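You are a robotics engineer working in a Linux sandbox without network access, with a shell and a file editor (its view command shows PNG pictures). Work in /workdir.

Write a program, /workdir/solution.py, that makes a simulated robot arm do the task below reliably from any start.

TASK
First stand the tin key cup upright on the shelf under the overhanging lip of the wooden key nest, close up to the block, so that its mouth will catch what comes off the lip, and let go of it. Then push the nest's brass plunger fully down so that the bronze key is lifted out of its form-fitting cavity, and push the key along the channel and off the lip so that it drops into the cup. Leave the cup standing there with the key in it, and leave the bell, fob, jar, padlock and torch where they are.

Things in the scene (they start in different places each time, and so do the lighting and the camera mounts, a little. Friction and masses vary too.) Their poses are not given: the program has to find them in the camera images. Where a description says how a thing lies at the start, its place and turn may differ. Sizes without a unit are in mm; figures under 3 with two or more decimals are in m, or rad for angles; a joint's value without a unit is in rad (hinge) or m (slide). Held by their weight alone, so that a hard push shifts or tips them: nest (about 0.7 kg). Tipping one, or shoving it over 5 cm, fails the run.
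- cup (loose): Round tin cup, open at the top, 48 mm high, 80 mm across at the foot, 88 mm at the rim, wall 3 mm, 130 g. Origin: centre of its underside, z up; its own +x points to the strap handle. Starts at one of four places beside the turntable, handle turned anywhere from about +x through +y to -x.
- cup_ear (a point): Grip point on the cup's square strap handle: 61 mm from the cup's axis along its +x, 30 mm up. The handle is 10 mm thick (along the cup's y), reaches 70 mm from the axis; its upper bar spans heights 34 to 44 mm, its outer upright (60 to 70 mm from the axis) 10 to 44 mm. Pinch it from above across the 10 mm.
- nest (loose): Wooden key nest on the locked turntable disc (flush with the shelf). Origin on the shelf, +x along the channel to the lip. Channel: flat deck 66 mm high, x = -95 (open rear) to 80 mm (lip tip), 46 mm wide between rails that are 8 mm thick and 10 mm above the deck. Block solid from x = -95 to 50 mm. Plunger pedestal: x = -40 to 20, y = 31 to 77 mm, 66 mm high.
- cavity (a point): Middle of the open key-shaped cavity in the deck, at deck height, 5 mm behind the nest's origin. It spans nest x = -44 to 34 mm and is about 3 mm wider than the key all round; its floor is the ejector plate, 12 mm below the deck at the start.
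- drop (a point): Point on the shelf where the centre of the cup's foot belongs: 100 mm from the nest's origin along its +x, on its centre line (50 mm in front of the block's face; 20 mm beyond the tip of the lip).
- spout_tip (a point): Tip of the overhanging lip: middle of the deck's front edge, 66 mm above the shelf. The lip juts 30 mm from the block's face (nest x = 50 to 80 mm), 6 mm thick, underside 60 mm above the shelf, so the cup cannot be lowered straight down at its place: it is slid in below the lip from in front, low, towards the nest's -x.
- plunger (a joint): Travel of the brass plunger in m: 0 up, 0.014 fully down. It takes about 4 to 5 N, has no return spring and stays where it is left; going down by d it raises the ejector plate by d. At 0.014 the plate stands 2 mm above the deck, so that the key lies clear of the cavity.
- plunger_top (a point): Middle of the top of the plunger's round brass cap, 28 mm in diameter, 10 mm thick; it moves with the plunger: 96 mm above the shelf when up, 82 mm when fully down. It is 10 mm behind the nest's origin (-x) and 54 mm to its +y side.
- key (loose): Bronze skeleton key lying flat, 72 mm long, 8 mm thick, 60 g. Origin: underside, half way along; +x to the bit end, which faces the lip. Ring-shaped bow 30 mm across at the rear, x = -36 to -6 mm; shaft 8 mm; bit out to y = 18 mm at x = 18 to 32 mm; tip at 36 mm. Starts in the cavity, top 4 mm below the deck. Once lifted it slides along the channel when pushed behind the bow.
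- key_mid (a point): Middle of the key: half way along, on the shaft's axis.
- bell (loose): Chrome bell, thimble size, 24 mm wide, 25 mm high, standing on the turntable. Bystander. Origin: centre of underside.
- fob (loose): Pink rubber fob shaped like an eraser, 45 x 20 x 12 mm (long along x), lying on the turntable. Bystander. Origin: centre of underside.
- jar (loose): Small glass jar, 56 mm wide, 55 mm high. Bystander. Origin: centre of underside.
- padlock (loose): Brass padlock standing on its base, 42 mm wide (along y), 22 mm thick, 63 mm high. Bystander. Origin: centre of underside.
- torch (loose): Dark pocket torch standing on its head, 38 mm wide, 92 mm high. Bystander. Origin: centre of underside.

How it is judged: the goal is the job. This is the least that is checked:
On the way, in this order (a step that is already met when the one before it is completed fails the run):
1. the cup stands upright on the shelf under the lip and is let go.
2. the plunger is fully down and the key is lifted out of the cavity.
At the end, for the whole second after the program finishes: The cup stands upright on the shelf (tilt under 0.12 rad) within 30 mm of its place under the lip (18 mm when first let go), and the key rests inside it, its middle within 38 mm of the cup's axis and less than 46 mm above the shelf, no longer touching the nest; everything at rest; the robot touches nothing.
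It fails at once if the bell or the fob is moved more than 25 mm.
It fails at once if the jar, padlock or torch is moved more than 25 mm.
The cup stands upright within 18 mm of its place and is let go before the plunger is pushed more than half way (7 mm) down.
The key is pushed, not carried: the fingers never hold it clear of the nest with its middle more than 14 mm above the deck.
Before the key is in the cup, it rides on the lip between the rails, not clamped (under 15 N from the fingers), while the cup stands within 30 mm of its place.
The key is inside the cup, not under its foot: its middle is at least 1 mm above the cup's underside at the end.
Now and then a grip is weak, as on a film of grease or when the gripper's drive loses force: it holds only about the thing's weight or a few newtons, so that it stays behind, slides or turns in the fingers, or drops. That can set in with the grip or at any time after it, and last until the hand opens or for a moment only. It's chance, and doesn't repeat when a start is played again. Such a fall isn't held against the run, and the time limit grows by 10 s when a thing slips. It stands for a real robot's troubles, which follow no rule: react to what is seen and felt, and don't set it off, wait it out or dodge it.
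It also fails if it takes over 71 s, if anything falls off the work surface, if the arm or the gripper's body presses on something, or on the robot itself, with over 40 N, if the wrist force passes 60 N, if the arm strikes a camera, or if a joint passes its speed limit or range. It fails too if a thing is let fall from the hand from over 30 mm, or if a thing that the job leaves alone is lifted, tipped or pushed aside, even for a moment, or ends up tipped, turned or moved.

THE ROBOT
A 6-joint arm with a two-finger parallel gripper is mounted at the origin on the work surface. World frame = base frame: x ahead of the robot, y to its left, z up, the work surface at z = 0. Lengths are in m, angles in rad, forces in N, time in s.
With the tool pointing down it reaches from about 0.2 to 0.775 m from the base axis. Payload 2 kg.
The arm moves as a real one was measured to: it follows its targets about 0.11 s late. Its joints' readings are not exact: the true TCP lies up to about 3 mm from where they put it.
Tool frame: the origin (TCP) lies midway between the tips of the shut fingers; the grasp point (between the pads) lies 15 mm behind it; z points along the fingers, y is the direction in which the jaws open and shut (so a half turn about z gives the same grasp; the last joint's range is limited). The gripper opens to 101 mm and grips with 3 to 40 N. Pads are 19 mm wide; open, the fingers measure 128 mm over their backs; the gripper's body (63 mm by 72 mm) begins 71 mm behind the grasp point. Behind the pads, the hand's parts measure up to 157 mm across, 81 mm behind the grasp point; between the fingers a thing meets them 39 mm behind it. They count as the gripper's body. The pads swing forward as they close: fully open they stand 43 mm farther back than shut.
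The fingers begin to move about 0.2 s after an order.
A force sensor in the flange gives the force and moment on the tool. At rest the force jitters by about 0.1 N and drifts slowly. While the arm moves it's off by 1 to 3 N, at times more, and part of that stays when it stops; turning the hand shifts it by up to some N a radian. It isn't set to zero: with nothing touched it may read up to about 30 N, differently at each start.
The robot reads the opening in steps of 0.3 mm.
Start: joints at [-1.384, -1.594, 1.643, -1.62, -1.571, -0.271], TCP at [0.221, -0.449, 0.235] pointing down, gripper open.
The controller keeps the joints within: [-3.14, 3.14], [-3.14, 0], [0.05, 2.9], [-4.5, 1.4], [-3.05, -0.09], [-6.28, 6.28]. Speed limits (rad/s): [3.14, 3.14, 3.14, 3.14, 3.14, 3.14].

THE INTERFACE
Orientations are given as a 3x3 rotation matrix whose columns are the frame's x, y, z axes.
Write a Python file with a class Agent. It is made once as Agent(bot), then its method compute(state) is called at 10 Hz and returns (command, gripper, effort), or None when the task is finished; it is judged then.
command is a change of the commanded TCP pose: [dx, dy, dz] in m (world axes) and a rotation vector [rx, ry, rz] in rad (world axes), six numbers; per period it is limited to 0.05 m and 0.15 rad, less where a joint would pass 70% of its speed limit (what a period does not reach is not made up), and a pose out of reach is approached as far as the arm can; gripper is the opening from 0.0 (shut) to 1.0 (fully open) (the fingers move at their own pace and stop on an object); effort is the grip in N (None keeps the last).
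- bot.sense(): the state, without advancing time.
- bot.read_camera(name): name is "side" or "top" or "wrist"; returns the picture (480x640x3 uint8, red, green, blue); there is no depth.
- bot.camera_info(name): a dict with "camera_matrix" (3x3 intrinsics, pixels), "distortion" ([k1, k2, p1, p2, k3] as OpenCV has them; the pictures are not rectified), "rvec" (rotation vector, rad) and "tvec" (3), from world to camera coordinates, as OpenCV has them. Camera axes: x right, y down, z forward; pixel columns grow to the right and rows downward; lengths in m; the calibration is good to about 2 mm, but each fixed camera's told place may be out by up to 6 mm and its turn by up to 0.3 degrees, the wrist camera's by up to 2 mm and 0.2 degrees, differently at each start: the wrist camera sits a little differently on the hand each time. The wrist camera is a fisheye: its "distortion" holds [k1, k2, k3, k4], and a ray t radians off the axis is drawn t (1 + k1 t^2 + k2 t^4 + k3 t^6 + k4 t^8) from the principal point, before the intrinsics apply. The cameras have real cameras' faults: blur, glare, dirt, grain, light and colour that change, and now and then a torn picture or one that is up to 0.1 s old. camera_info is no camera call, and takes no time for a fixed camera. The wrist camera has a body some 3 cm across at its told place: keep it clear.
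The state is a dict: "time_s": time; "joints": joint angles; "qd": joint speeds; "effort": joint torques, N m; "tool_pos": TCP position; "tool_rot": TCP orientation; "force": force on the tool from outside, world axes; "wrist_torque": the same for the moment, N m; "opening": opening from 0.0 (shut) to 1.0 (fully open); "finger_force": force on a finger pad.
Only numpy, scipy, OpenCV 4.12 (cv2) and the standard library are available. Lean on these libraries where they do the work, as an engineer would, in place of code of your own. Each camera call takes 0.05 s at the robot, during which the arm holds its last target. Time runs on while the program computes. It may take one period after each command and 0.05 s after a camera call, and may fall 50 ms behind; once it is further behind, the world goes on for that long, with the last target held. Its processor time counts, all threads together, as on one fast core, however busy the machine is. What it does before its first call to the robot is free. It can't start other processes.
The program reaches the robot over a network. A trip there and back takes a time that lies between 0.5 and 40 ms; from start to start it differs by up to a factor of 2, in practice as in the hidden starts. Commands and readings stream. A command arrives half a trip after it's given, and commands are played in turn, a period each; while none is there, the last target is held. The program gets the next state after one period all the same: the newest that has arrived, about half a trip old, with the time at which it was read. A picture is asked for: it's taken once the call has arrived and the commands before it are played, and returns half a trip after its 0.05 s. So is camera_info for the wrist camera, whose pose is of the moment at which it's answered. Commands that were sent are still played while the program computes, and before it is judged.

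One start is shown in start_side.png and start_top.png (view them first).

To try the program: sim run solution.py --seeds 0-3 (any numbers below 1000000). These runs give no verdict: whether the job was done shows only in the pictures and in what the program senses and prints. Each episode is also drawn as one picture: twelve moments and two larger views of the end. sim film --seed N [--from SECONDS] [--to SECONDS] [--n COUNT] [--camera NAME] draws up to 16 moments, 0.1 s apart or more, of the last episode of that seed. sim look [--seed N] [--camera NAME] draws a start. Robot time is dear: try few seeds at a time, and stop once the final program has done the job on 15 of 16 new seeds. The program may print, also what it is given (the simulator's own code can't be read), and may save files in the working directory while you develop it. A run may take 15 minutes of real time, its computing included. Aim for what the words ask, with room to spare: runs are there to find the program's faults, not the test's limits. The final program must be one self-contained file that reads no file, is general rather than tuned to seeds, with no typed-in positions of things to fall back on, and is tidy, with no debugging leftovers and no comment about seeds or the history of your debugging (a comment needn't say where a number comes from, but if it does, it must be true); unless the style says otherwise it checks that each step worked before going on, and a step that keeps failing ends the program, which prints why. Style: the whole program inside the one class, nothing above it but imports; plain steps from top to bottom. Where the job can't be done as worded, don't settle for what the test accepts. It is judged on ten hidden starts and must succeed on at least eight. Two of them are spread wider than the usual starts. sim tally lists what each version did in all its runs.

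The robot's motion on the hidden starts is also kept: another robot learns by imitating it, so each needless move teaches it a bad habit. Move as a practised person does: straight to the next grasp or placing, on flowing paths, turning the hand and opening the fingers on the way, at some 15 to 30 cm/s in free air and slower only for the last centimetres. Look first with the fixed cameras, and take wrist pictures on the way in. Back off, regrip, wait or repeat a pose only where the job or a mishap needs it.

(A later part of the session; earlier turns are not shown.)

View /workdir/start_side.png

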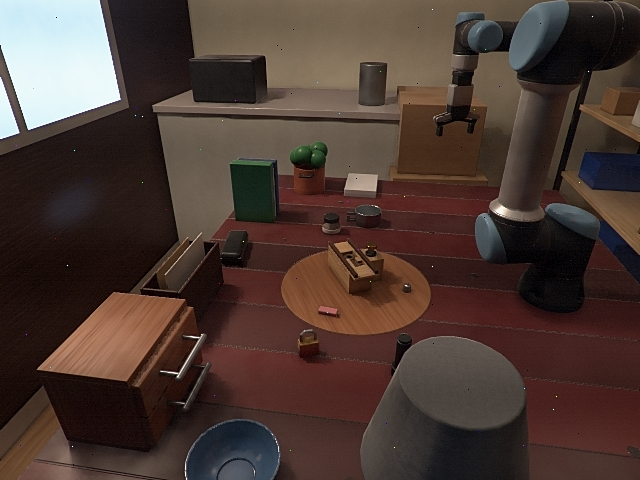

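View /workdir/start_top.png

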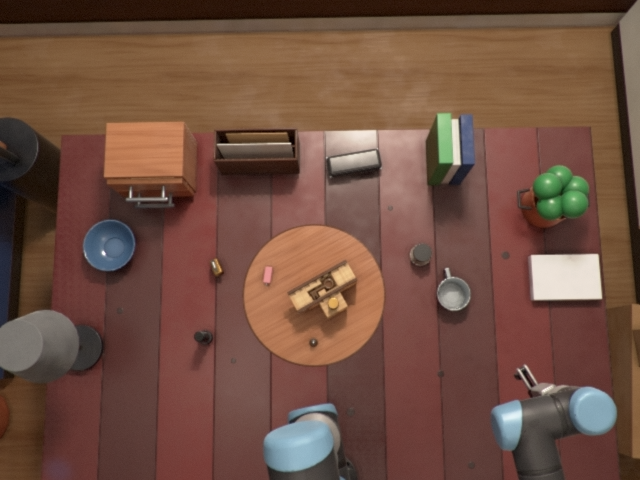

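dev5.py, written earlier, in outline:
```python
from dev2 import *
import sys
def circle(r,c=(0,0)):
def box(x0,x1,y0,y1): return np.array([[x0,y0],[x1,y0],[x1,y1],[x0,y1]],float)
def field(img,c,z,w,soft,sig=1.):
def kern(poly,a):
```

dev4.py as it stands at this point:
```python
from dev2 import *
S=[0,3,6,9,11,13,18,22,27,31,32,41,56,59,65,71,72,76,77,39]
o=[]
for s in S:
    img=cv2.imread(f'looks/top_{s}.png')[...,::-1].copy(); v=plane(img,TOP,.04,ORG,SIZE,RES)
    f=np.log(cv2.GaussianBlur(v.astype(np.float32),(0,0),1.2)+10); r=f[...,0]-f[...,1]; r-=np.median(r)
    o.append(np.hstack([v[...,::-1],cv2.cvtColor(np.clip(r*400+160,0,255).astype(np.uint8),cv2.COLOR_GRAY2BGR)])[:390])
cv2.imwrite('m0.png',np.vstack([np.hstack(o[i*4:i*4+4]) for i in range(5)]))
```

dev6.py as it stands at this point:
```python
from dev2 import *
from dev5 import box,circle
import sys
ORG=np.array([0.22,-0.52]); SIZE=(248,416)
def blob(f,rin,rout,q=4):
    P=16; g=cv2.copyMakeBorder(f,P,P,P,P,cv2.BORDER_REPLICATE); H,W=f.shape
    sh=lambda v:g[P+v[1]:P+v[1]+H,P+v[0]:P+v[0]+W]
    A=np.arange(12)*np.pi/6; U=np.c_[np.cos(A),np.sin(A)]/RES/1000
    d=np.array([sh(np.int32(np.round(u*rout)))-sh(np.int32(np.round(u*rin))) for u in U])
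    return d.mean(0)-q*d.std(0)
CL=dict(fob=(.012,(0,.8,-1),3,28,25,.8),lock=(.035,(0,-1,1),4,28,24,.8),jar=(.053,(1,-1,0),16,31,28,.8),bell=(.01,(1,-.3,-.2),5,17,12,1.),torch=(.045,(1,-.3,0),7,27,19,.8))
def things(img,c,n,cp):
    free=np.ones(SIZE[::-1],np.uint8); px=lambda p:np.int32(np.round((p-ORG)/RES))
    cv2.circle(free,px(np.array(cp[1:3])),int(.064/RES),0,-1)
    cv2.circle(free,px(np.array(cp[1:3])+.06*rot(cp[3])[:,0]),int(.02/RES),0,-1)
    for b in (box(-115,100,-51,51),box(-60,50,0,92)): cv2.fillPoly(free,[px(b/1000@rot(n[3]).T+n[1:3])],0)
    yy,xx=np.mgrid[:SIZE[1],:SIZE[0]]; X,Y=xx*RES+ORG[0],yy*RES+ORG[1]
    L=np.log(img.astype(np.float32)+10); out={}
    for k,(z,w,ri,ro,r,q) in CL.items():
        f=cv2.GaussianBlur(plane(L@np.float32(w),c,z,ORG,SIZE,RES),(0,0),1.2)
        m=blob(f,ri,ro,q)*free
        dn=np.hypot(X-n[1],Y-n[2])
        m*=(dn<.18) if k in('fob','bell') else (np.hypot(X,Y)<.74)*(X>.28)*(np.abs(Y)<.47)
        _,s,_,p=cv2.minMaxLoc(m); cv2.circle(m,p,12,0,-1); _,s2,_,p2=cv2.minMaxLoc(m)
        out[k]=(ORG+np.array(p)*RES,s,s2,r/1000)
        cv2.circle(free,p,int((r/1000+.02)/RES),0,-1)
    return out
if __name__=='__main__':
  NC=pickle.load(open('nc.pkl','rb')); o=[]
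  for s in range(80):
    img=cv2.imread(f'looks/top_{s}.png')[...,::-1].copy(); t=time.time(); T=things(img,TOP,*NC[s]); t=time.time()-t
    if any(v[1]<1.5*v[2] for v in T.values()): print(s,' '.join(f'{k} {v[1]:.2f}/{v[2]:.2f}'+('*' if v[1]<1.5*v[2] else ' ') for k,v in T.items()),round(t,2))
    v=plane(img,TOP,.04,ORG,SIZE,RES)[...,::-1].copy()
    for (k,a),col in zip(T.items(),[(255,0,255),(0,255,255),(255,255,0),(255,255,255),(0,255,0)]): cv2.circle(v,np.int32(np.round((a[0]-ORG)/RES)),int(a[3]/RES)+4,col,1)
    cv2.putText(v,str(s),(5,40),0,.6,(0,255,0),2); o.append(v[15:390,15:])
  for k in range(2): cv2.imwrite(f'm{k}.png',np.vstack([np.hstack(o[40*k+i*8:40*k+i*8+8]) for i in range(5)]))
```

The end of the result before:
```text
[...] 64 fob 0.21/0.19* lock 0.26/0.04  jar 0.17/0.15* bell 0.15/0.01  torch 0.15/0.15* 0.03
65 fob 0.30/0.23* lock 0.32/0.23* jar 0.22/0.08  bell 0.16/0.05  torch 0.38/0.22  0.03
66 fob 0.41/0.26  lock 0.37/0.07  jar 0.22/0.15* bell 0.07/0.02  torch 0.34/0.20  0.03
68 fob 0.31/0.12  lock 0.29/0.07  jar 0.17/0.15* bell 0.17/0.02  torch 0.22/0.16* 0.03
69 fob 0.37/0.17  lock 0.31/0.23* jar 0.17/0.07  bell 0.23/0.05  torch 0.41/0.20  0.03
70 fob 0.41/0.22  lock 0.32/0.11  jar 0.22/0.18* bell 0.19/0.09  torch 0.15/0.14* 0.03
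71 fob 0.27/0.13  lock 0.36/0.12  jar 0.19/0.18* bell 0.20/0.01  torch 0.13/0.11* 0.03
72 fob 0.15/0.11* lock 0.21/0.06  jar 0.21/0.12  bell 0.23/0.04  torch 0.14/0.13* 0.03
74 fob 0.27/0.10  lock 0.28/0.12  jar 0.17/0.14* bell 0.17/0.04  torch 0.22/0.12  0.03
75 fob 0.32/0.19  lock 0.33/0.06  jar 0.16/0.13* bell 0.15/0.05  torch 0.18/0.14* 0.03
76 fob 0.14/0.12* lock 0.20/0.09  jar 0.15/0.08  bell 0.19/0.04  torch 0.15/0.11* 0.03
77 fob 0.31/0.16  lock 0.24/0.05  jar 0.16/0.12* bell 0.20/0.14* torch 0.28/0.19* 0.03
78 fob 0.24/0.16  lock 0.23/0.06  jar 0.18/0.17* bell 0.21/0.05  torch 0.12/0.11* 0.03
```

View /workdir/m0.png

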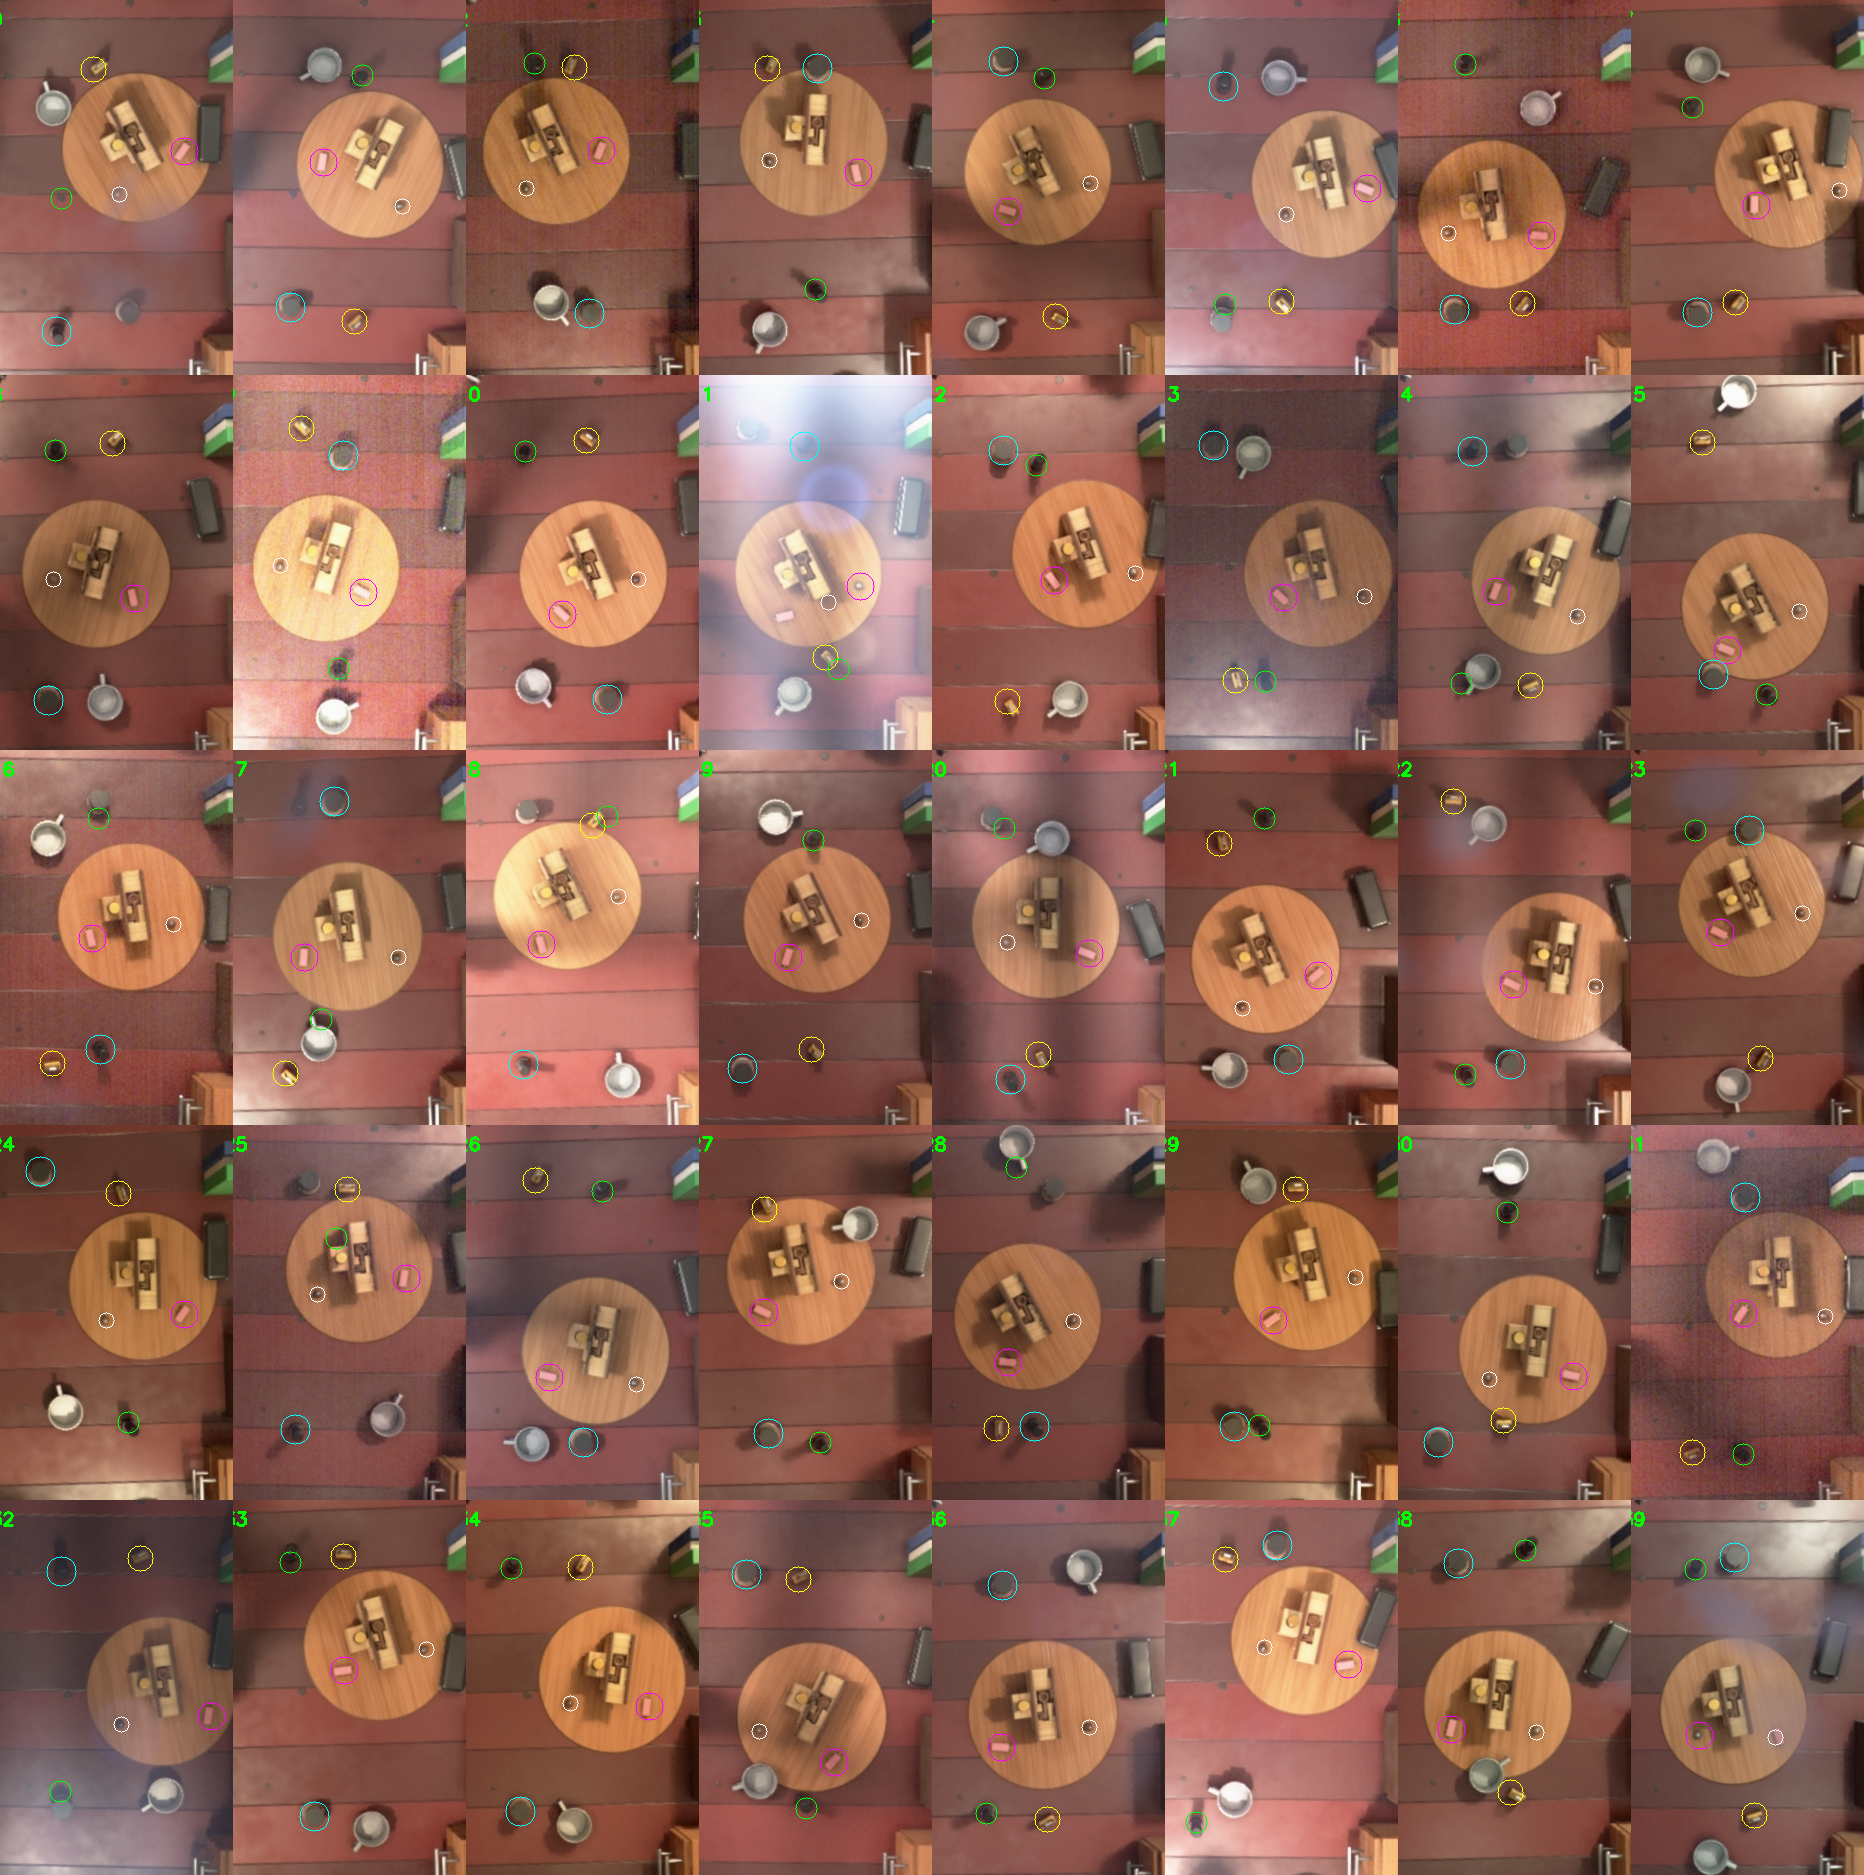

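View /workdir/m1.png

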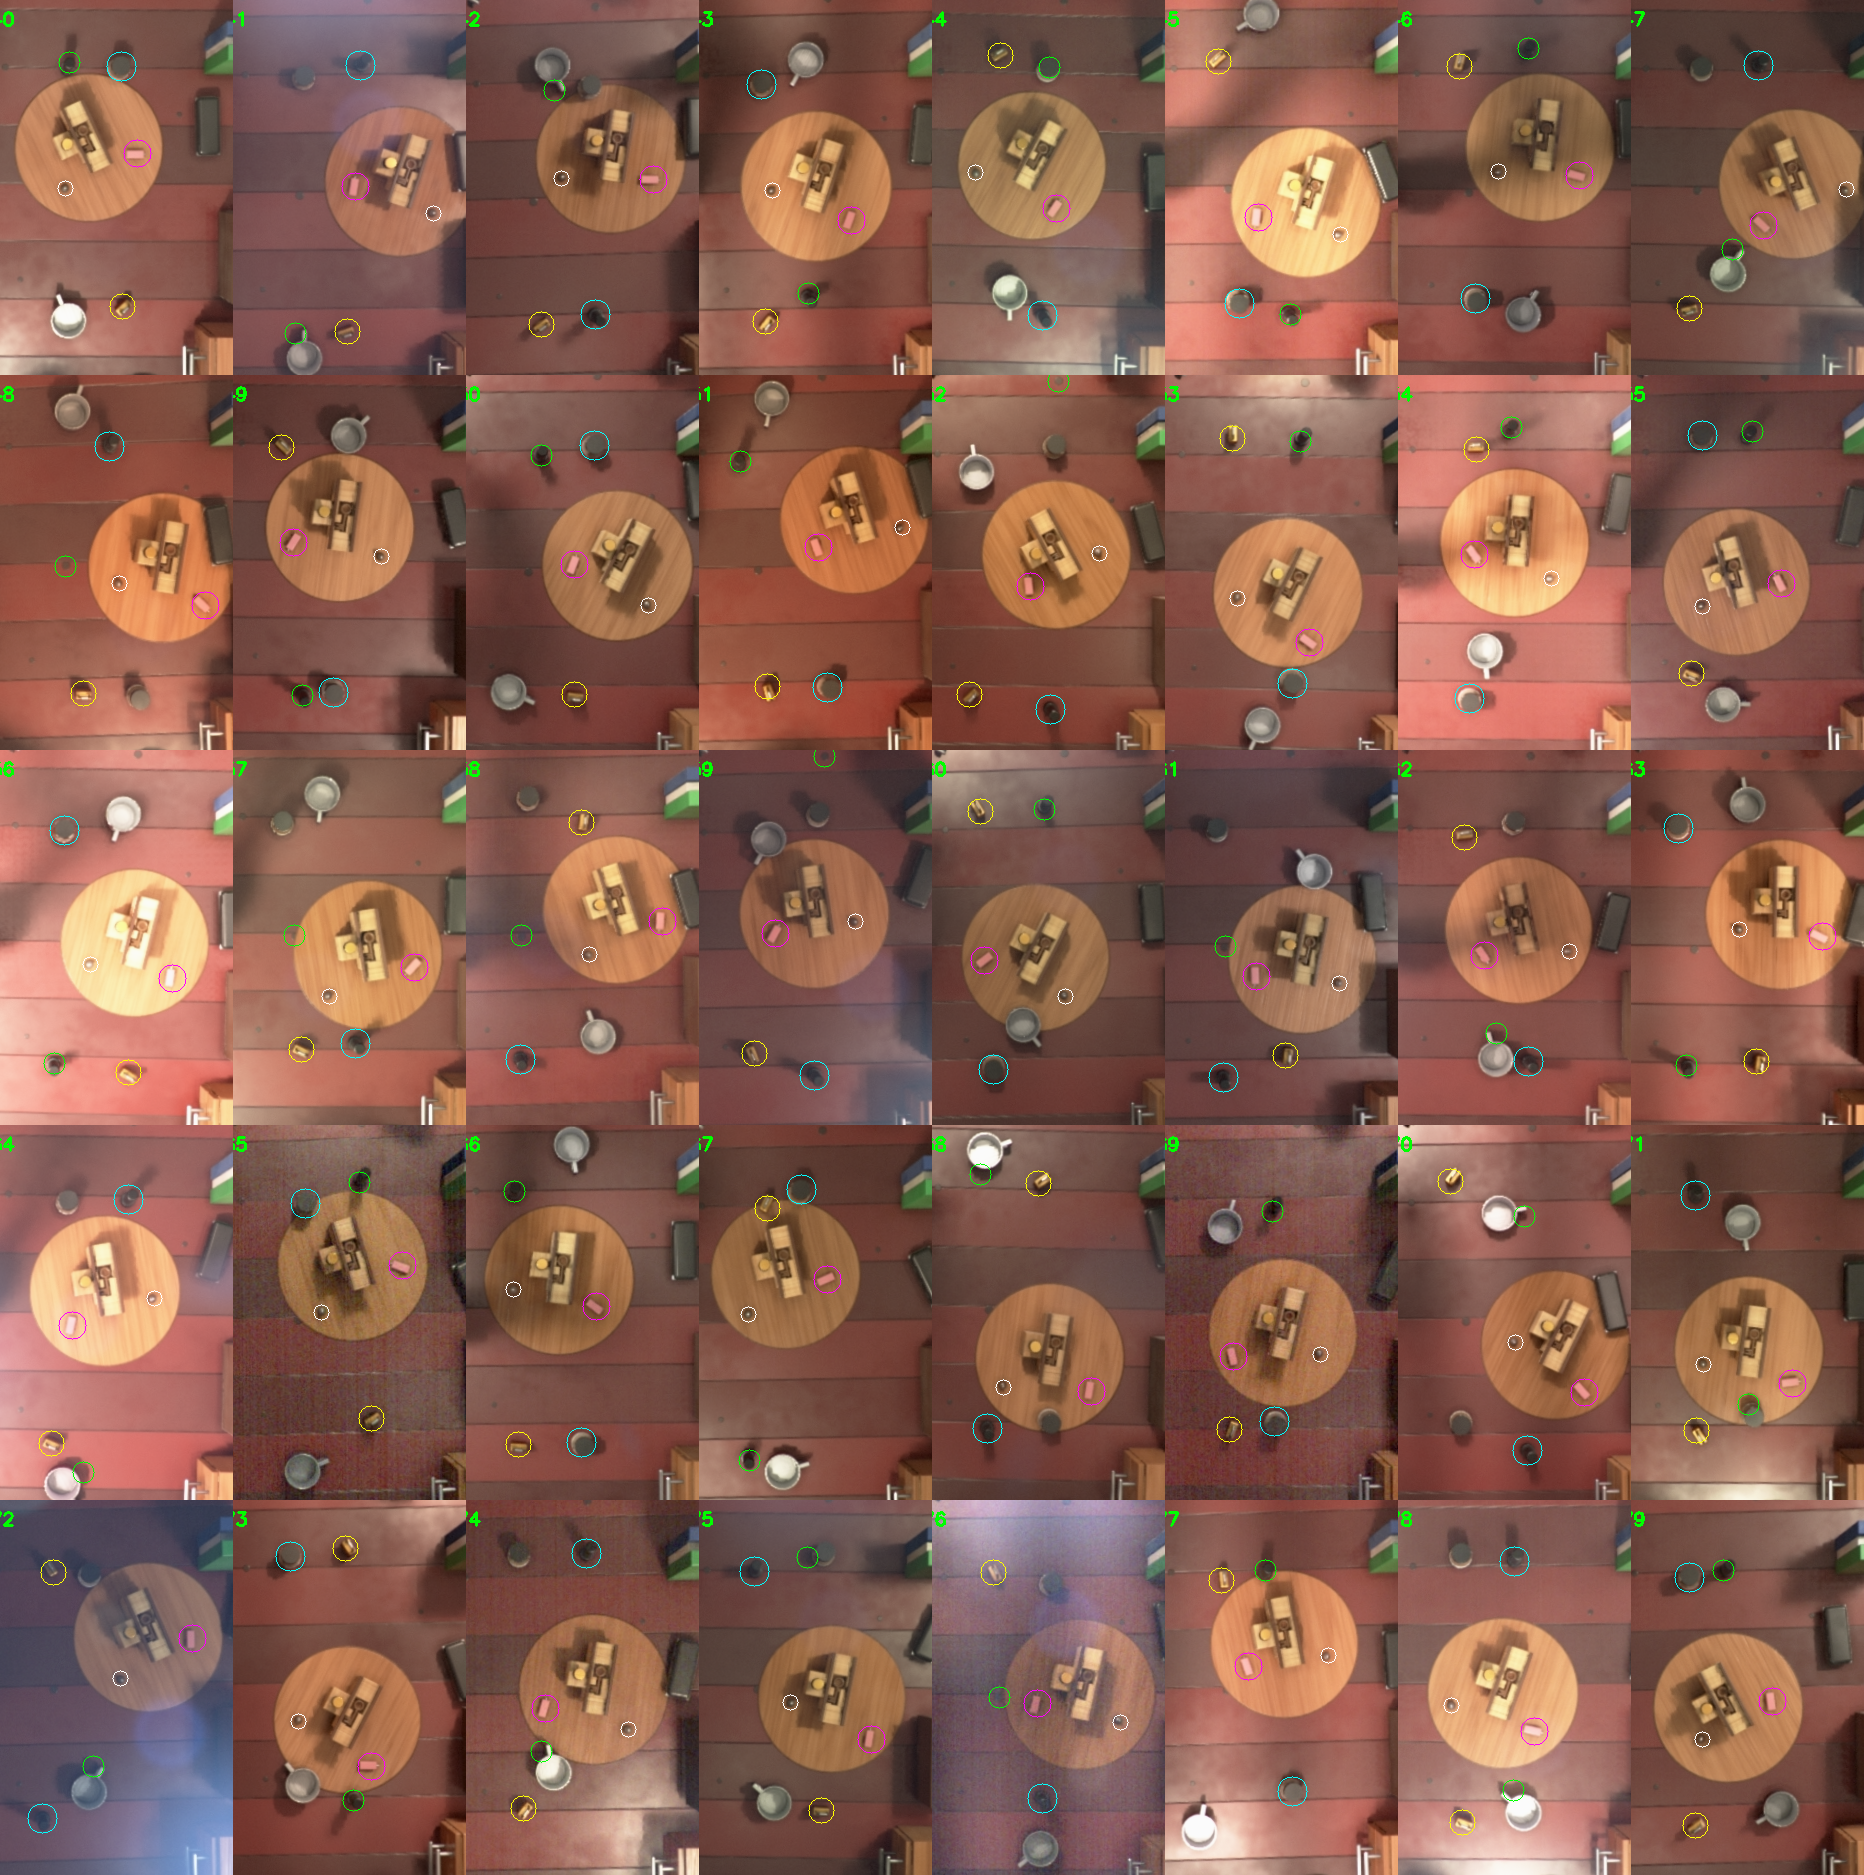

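```bash
cd /workdir; cat > dev7.py <<'E'
import dev5,dev6
from dev6 import *
dev5.SIZE=SIZE
def things(img,c,n,cp):
    free=np.ones(SIZE[::-1],np.uint8); px=lambda p:np.int32(np.round((p-ORG)/RES))
    cv2.circle(free,px(np.array(cp[1:3])),int(.064/RES),0,-1)
    cv2.circle(free,px(np.array(cp[1:3])+.06*rot(cp[3])[:,0]),int(.026/RES),0,-1)
    for b in (box(-115,100,-51,51),box(-70,50,0,92)): cv2.fillPoly(free,[px(b/1000@rot(n[3]).T+n[1:3])],0)
    yy,xx=np.mgrid[:SIZE[1],:SIZE[0]]; X,Y=xx*RES+ORG[0],yy*RES+ORG[1]; dn=np.hypot(X-n[1],Y-n[2])
    L=np.log(img.astype(np.float32)+10); out={}
    def ol(poly,z,w,A):
        gx,gy=dev5.field(img,c,z,w,1.)
        return np.max([cv2.filter2D(gx,-1,kx)+cv2.filter2D(gy,-1,ky) for kx,ky in (dev5.kern(poly,a) for a in A)],0).clip(0)
    def bl(z,w,ri,ro,q):
        return blob(cv2.GaussianBlur(plane(L@np.float32(w),c,z,ORG,SIZE,RES),(0,0),1.2),ri,ro,q).clip(0)
    A=np.radians(np.arange(0,180,22.5))
    M=dict(fob=(ol(box(-22,22,-10,10),.012,(0,-.7,1),A),25),bell=(bl(.01,(1,-.3,-.2),5,17,1.),12),
      lock=(ol(box(-21,21,-11,11),.035,(-.2,1,-.8),A),24),
      torch=(bl(.045,(1,0,0),7,27,.8)*bl(.045,(1,-1,0),7,27,.3)**.5,19),
      jar=(bl(.053,(1,-1,0),18,32,.6)*ol(circle(25),.053,(-1,.8,0),[0]),28))
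    for k,(m,r) in M.items():
        m=m*free
        m*=(dn<.18)*(k=='fob' or dn<.165) if k in('fob','bell') else (np.hypot(X,Y)<.74)*(X>.28)*(np.abs(Y)<.47)
        _,s,_,p=cv2.minMaxLoc(m); cv2.circle(m,p,12,0,-1); _,s2,_,p2=cv2.minMaxLoc(m)
        out[k]=(ORG+np.array(p)*RES,s,s2,r/1000)
        cv2.circle(free,p,int((r/1000+.025)/RES),0,-1)
    return out
if __name__=='__main__':
  NC=pickle.load(open('nc.pkl','rb')); o={}; P=[]
  for s in range(80):
    img=cv2.imread(f'looks/top_{s}.png')[...,::-1].copy(); t=time.time(); T=things(img,TOP,*NC[s]); t=time.time()-t; P.append(T)
    if any(v[1]<1.3*v[2] for v in T.values()): print(s,' '.join(f'{k} {v[1]:.2f}/{v[2]:.2f}'+('*' if v[1]<1.3*v[2] else ' ') for k,v in T.items()),round(t,2))
    for k,a in T.items():
        v=plane(img,TOP,dict(fob=.012,bell=.01,lock=.035,torch=.045,jar=.053)[k],a[0]-.045,(90,90),.001)[...,::-1].copy(); cv2.circle(v,(45,45),int(a[3]*1000),(0,255,0),1); cv2.putText(v,str(s),(1,10),0,.4,(255,255,255),1); o.setdefault(k,[]).append(v)
  cv2.imwrite('m0.png',np.vstack([np.hstack(o[k][i*20:i*20+20]) for k in o for i in range(4)])); pickle.dump(P,open('things.pkl','wb'))
E
python3 dev7.py
```

View /workdir/m0.png

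```text
2 fob 0.69/0.33  bell 0.21/0.02  lock 0.57/0.34  torch 0.15/0.13* jar 0.12/0.01  0.19
11 fob 0.69/0.40  bell 0.10/0.04  lock 0.71/0.42  torch 0.02/0.02* jar 0.02/0.02* 0.2
17 fob 0.84/0.27  bell 0.24/0.05  lock 0.82/0.43  torch 0.02/0.02* jar 0.03/0.01  0.19
21 fob 0.78/0.29  bell 0.25/0.01  lock 0.72/0.38  torch 0.15/0.12* jar 0.14/0.01  0.19
33 fob 0.83/0.37  bell 0.22/0.01  lock 0.74/0.38  torch 0.06/0.06* jar 0.16/0.05  0.17
52 fob 0.82/0.42  bell 0.17/0.01  lock 0.73/0.37  torch 0.15/0.11* jar 0.12/0.01  0.17
76 fob 0.50/0.28  bell 0.19/0.04  lock 0.51/0.34  torch 0.08/0.08* jar 0.04/0.03  0.19
```

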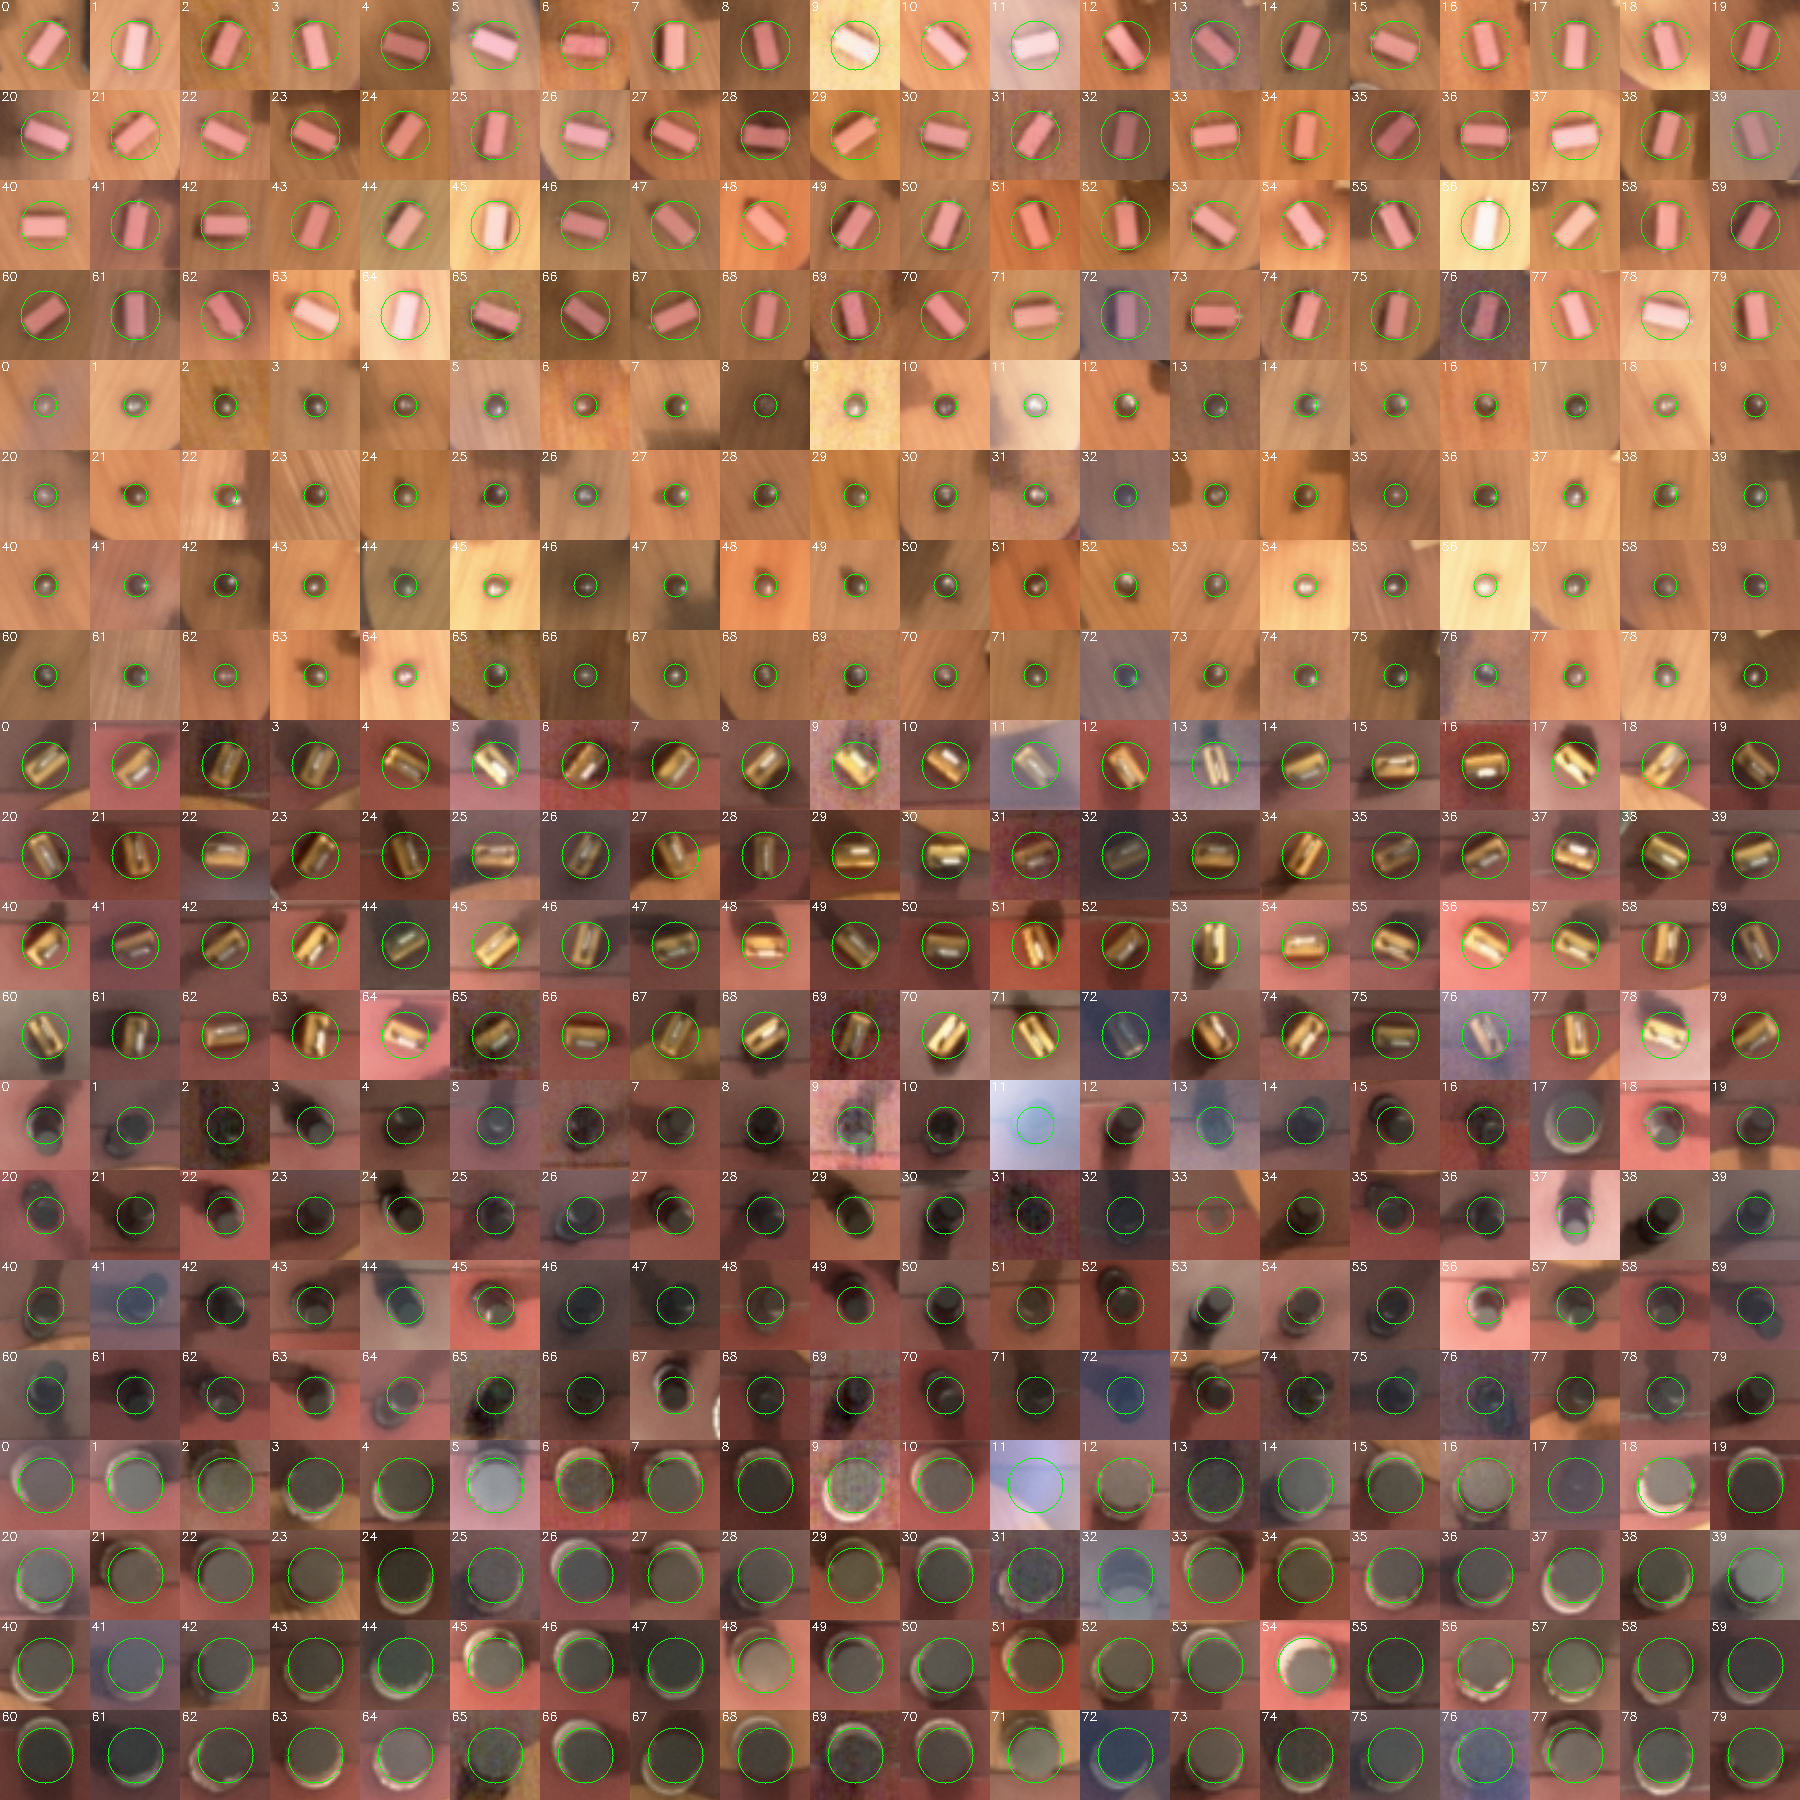

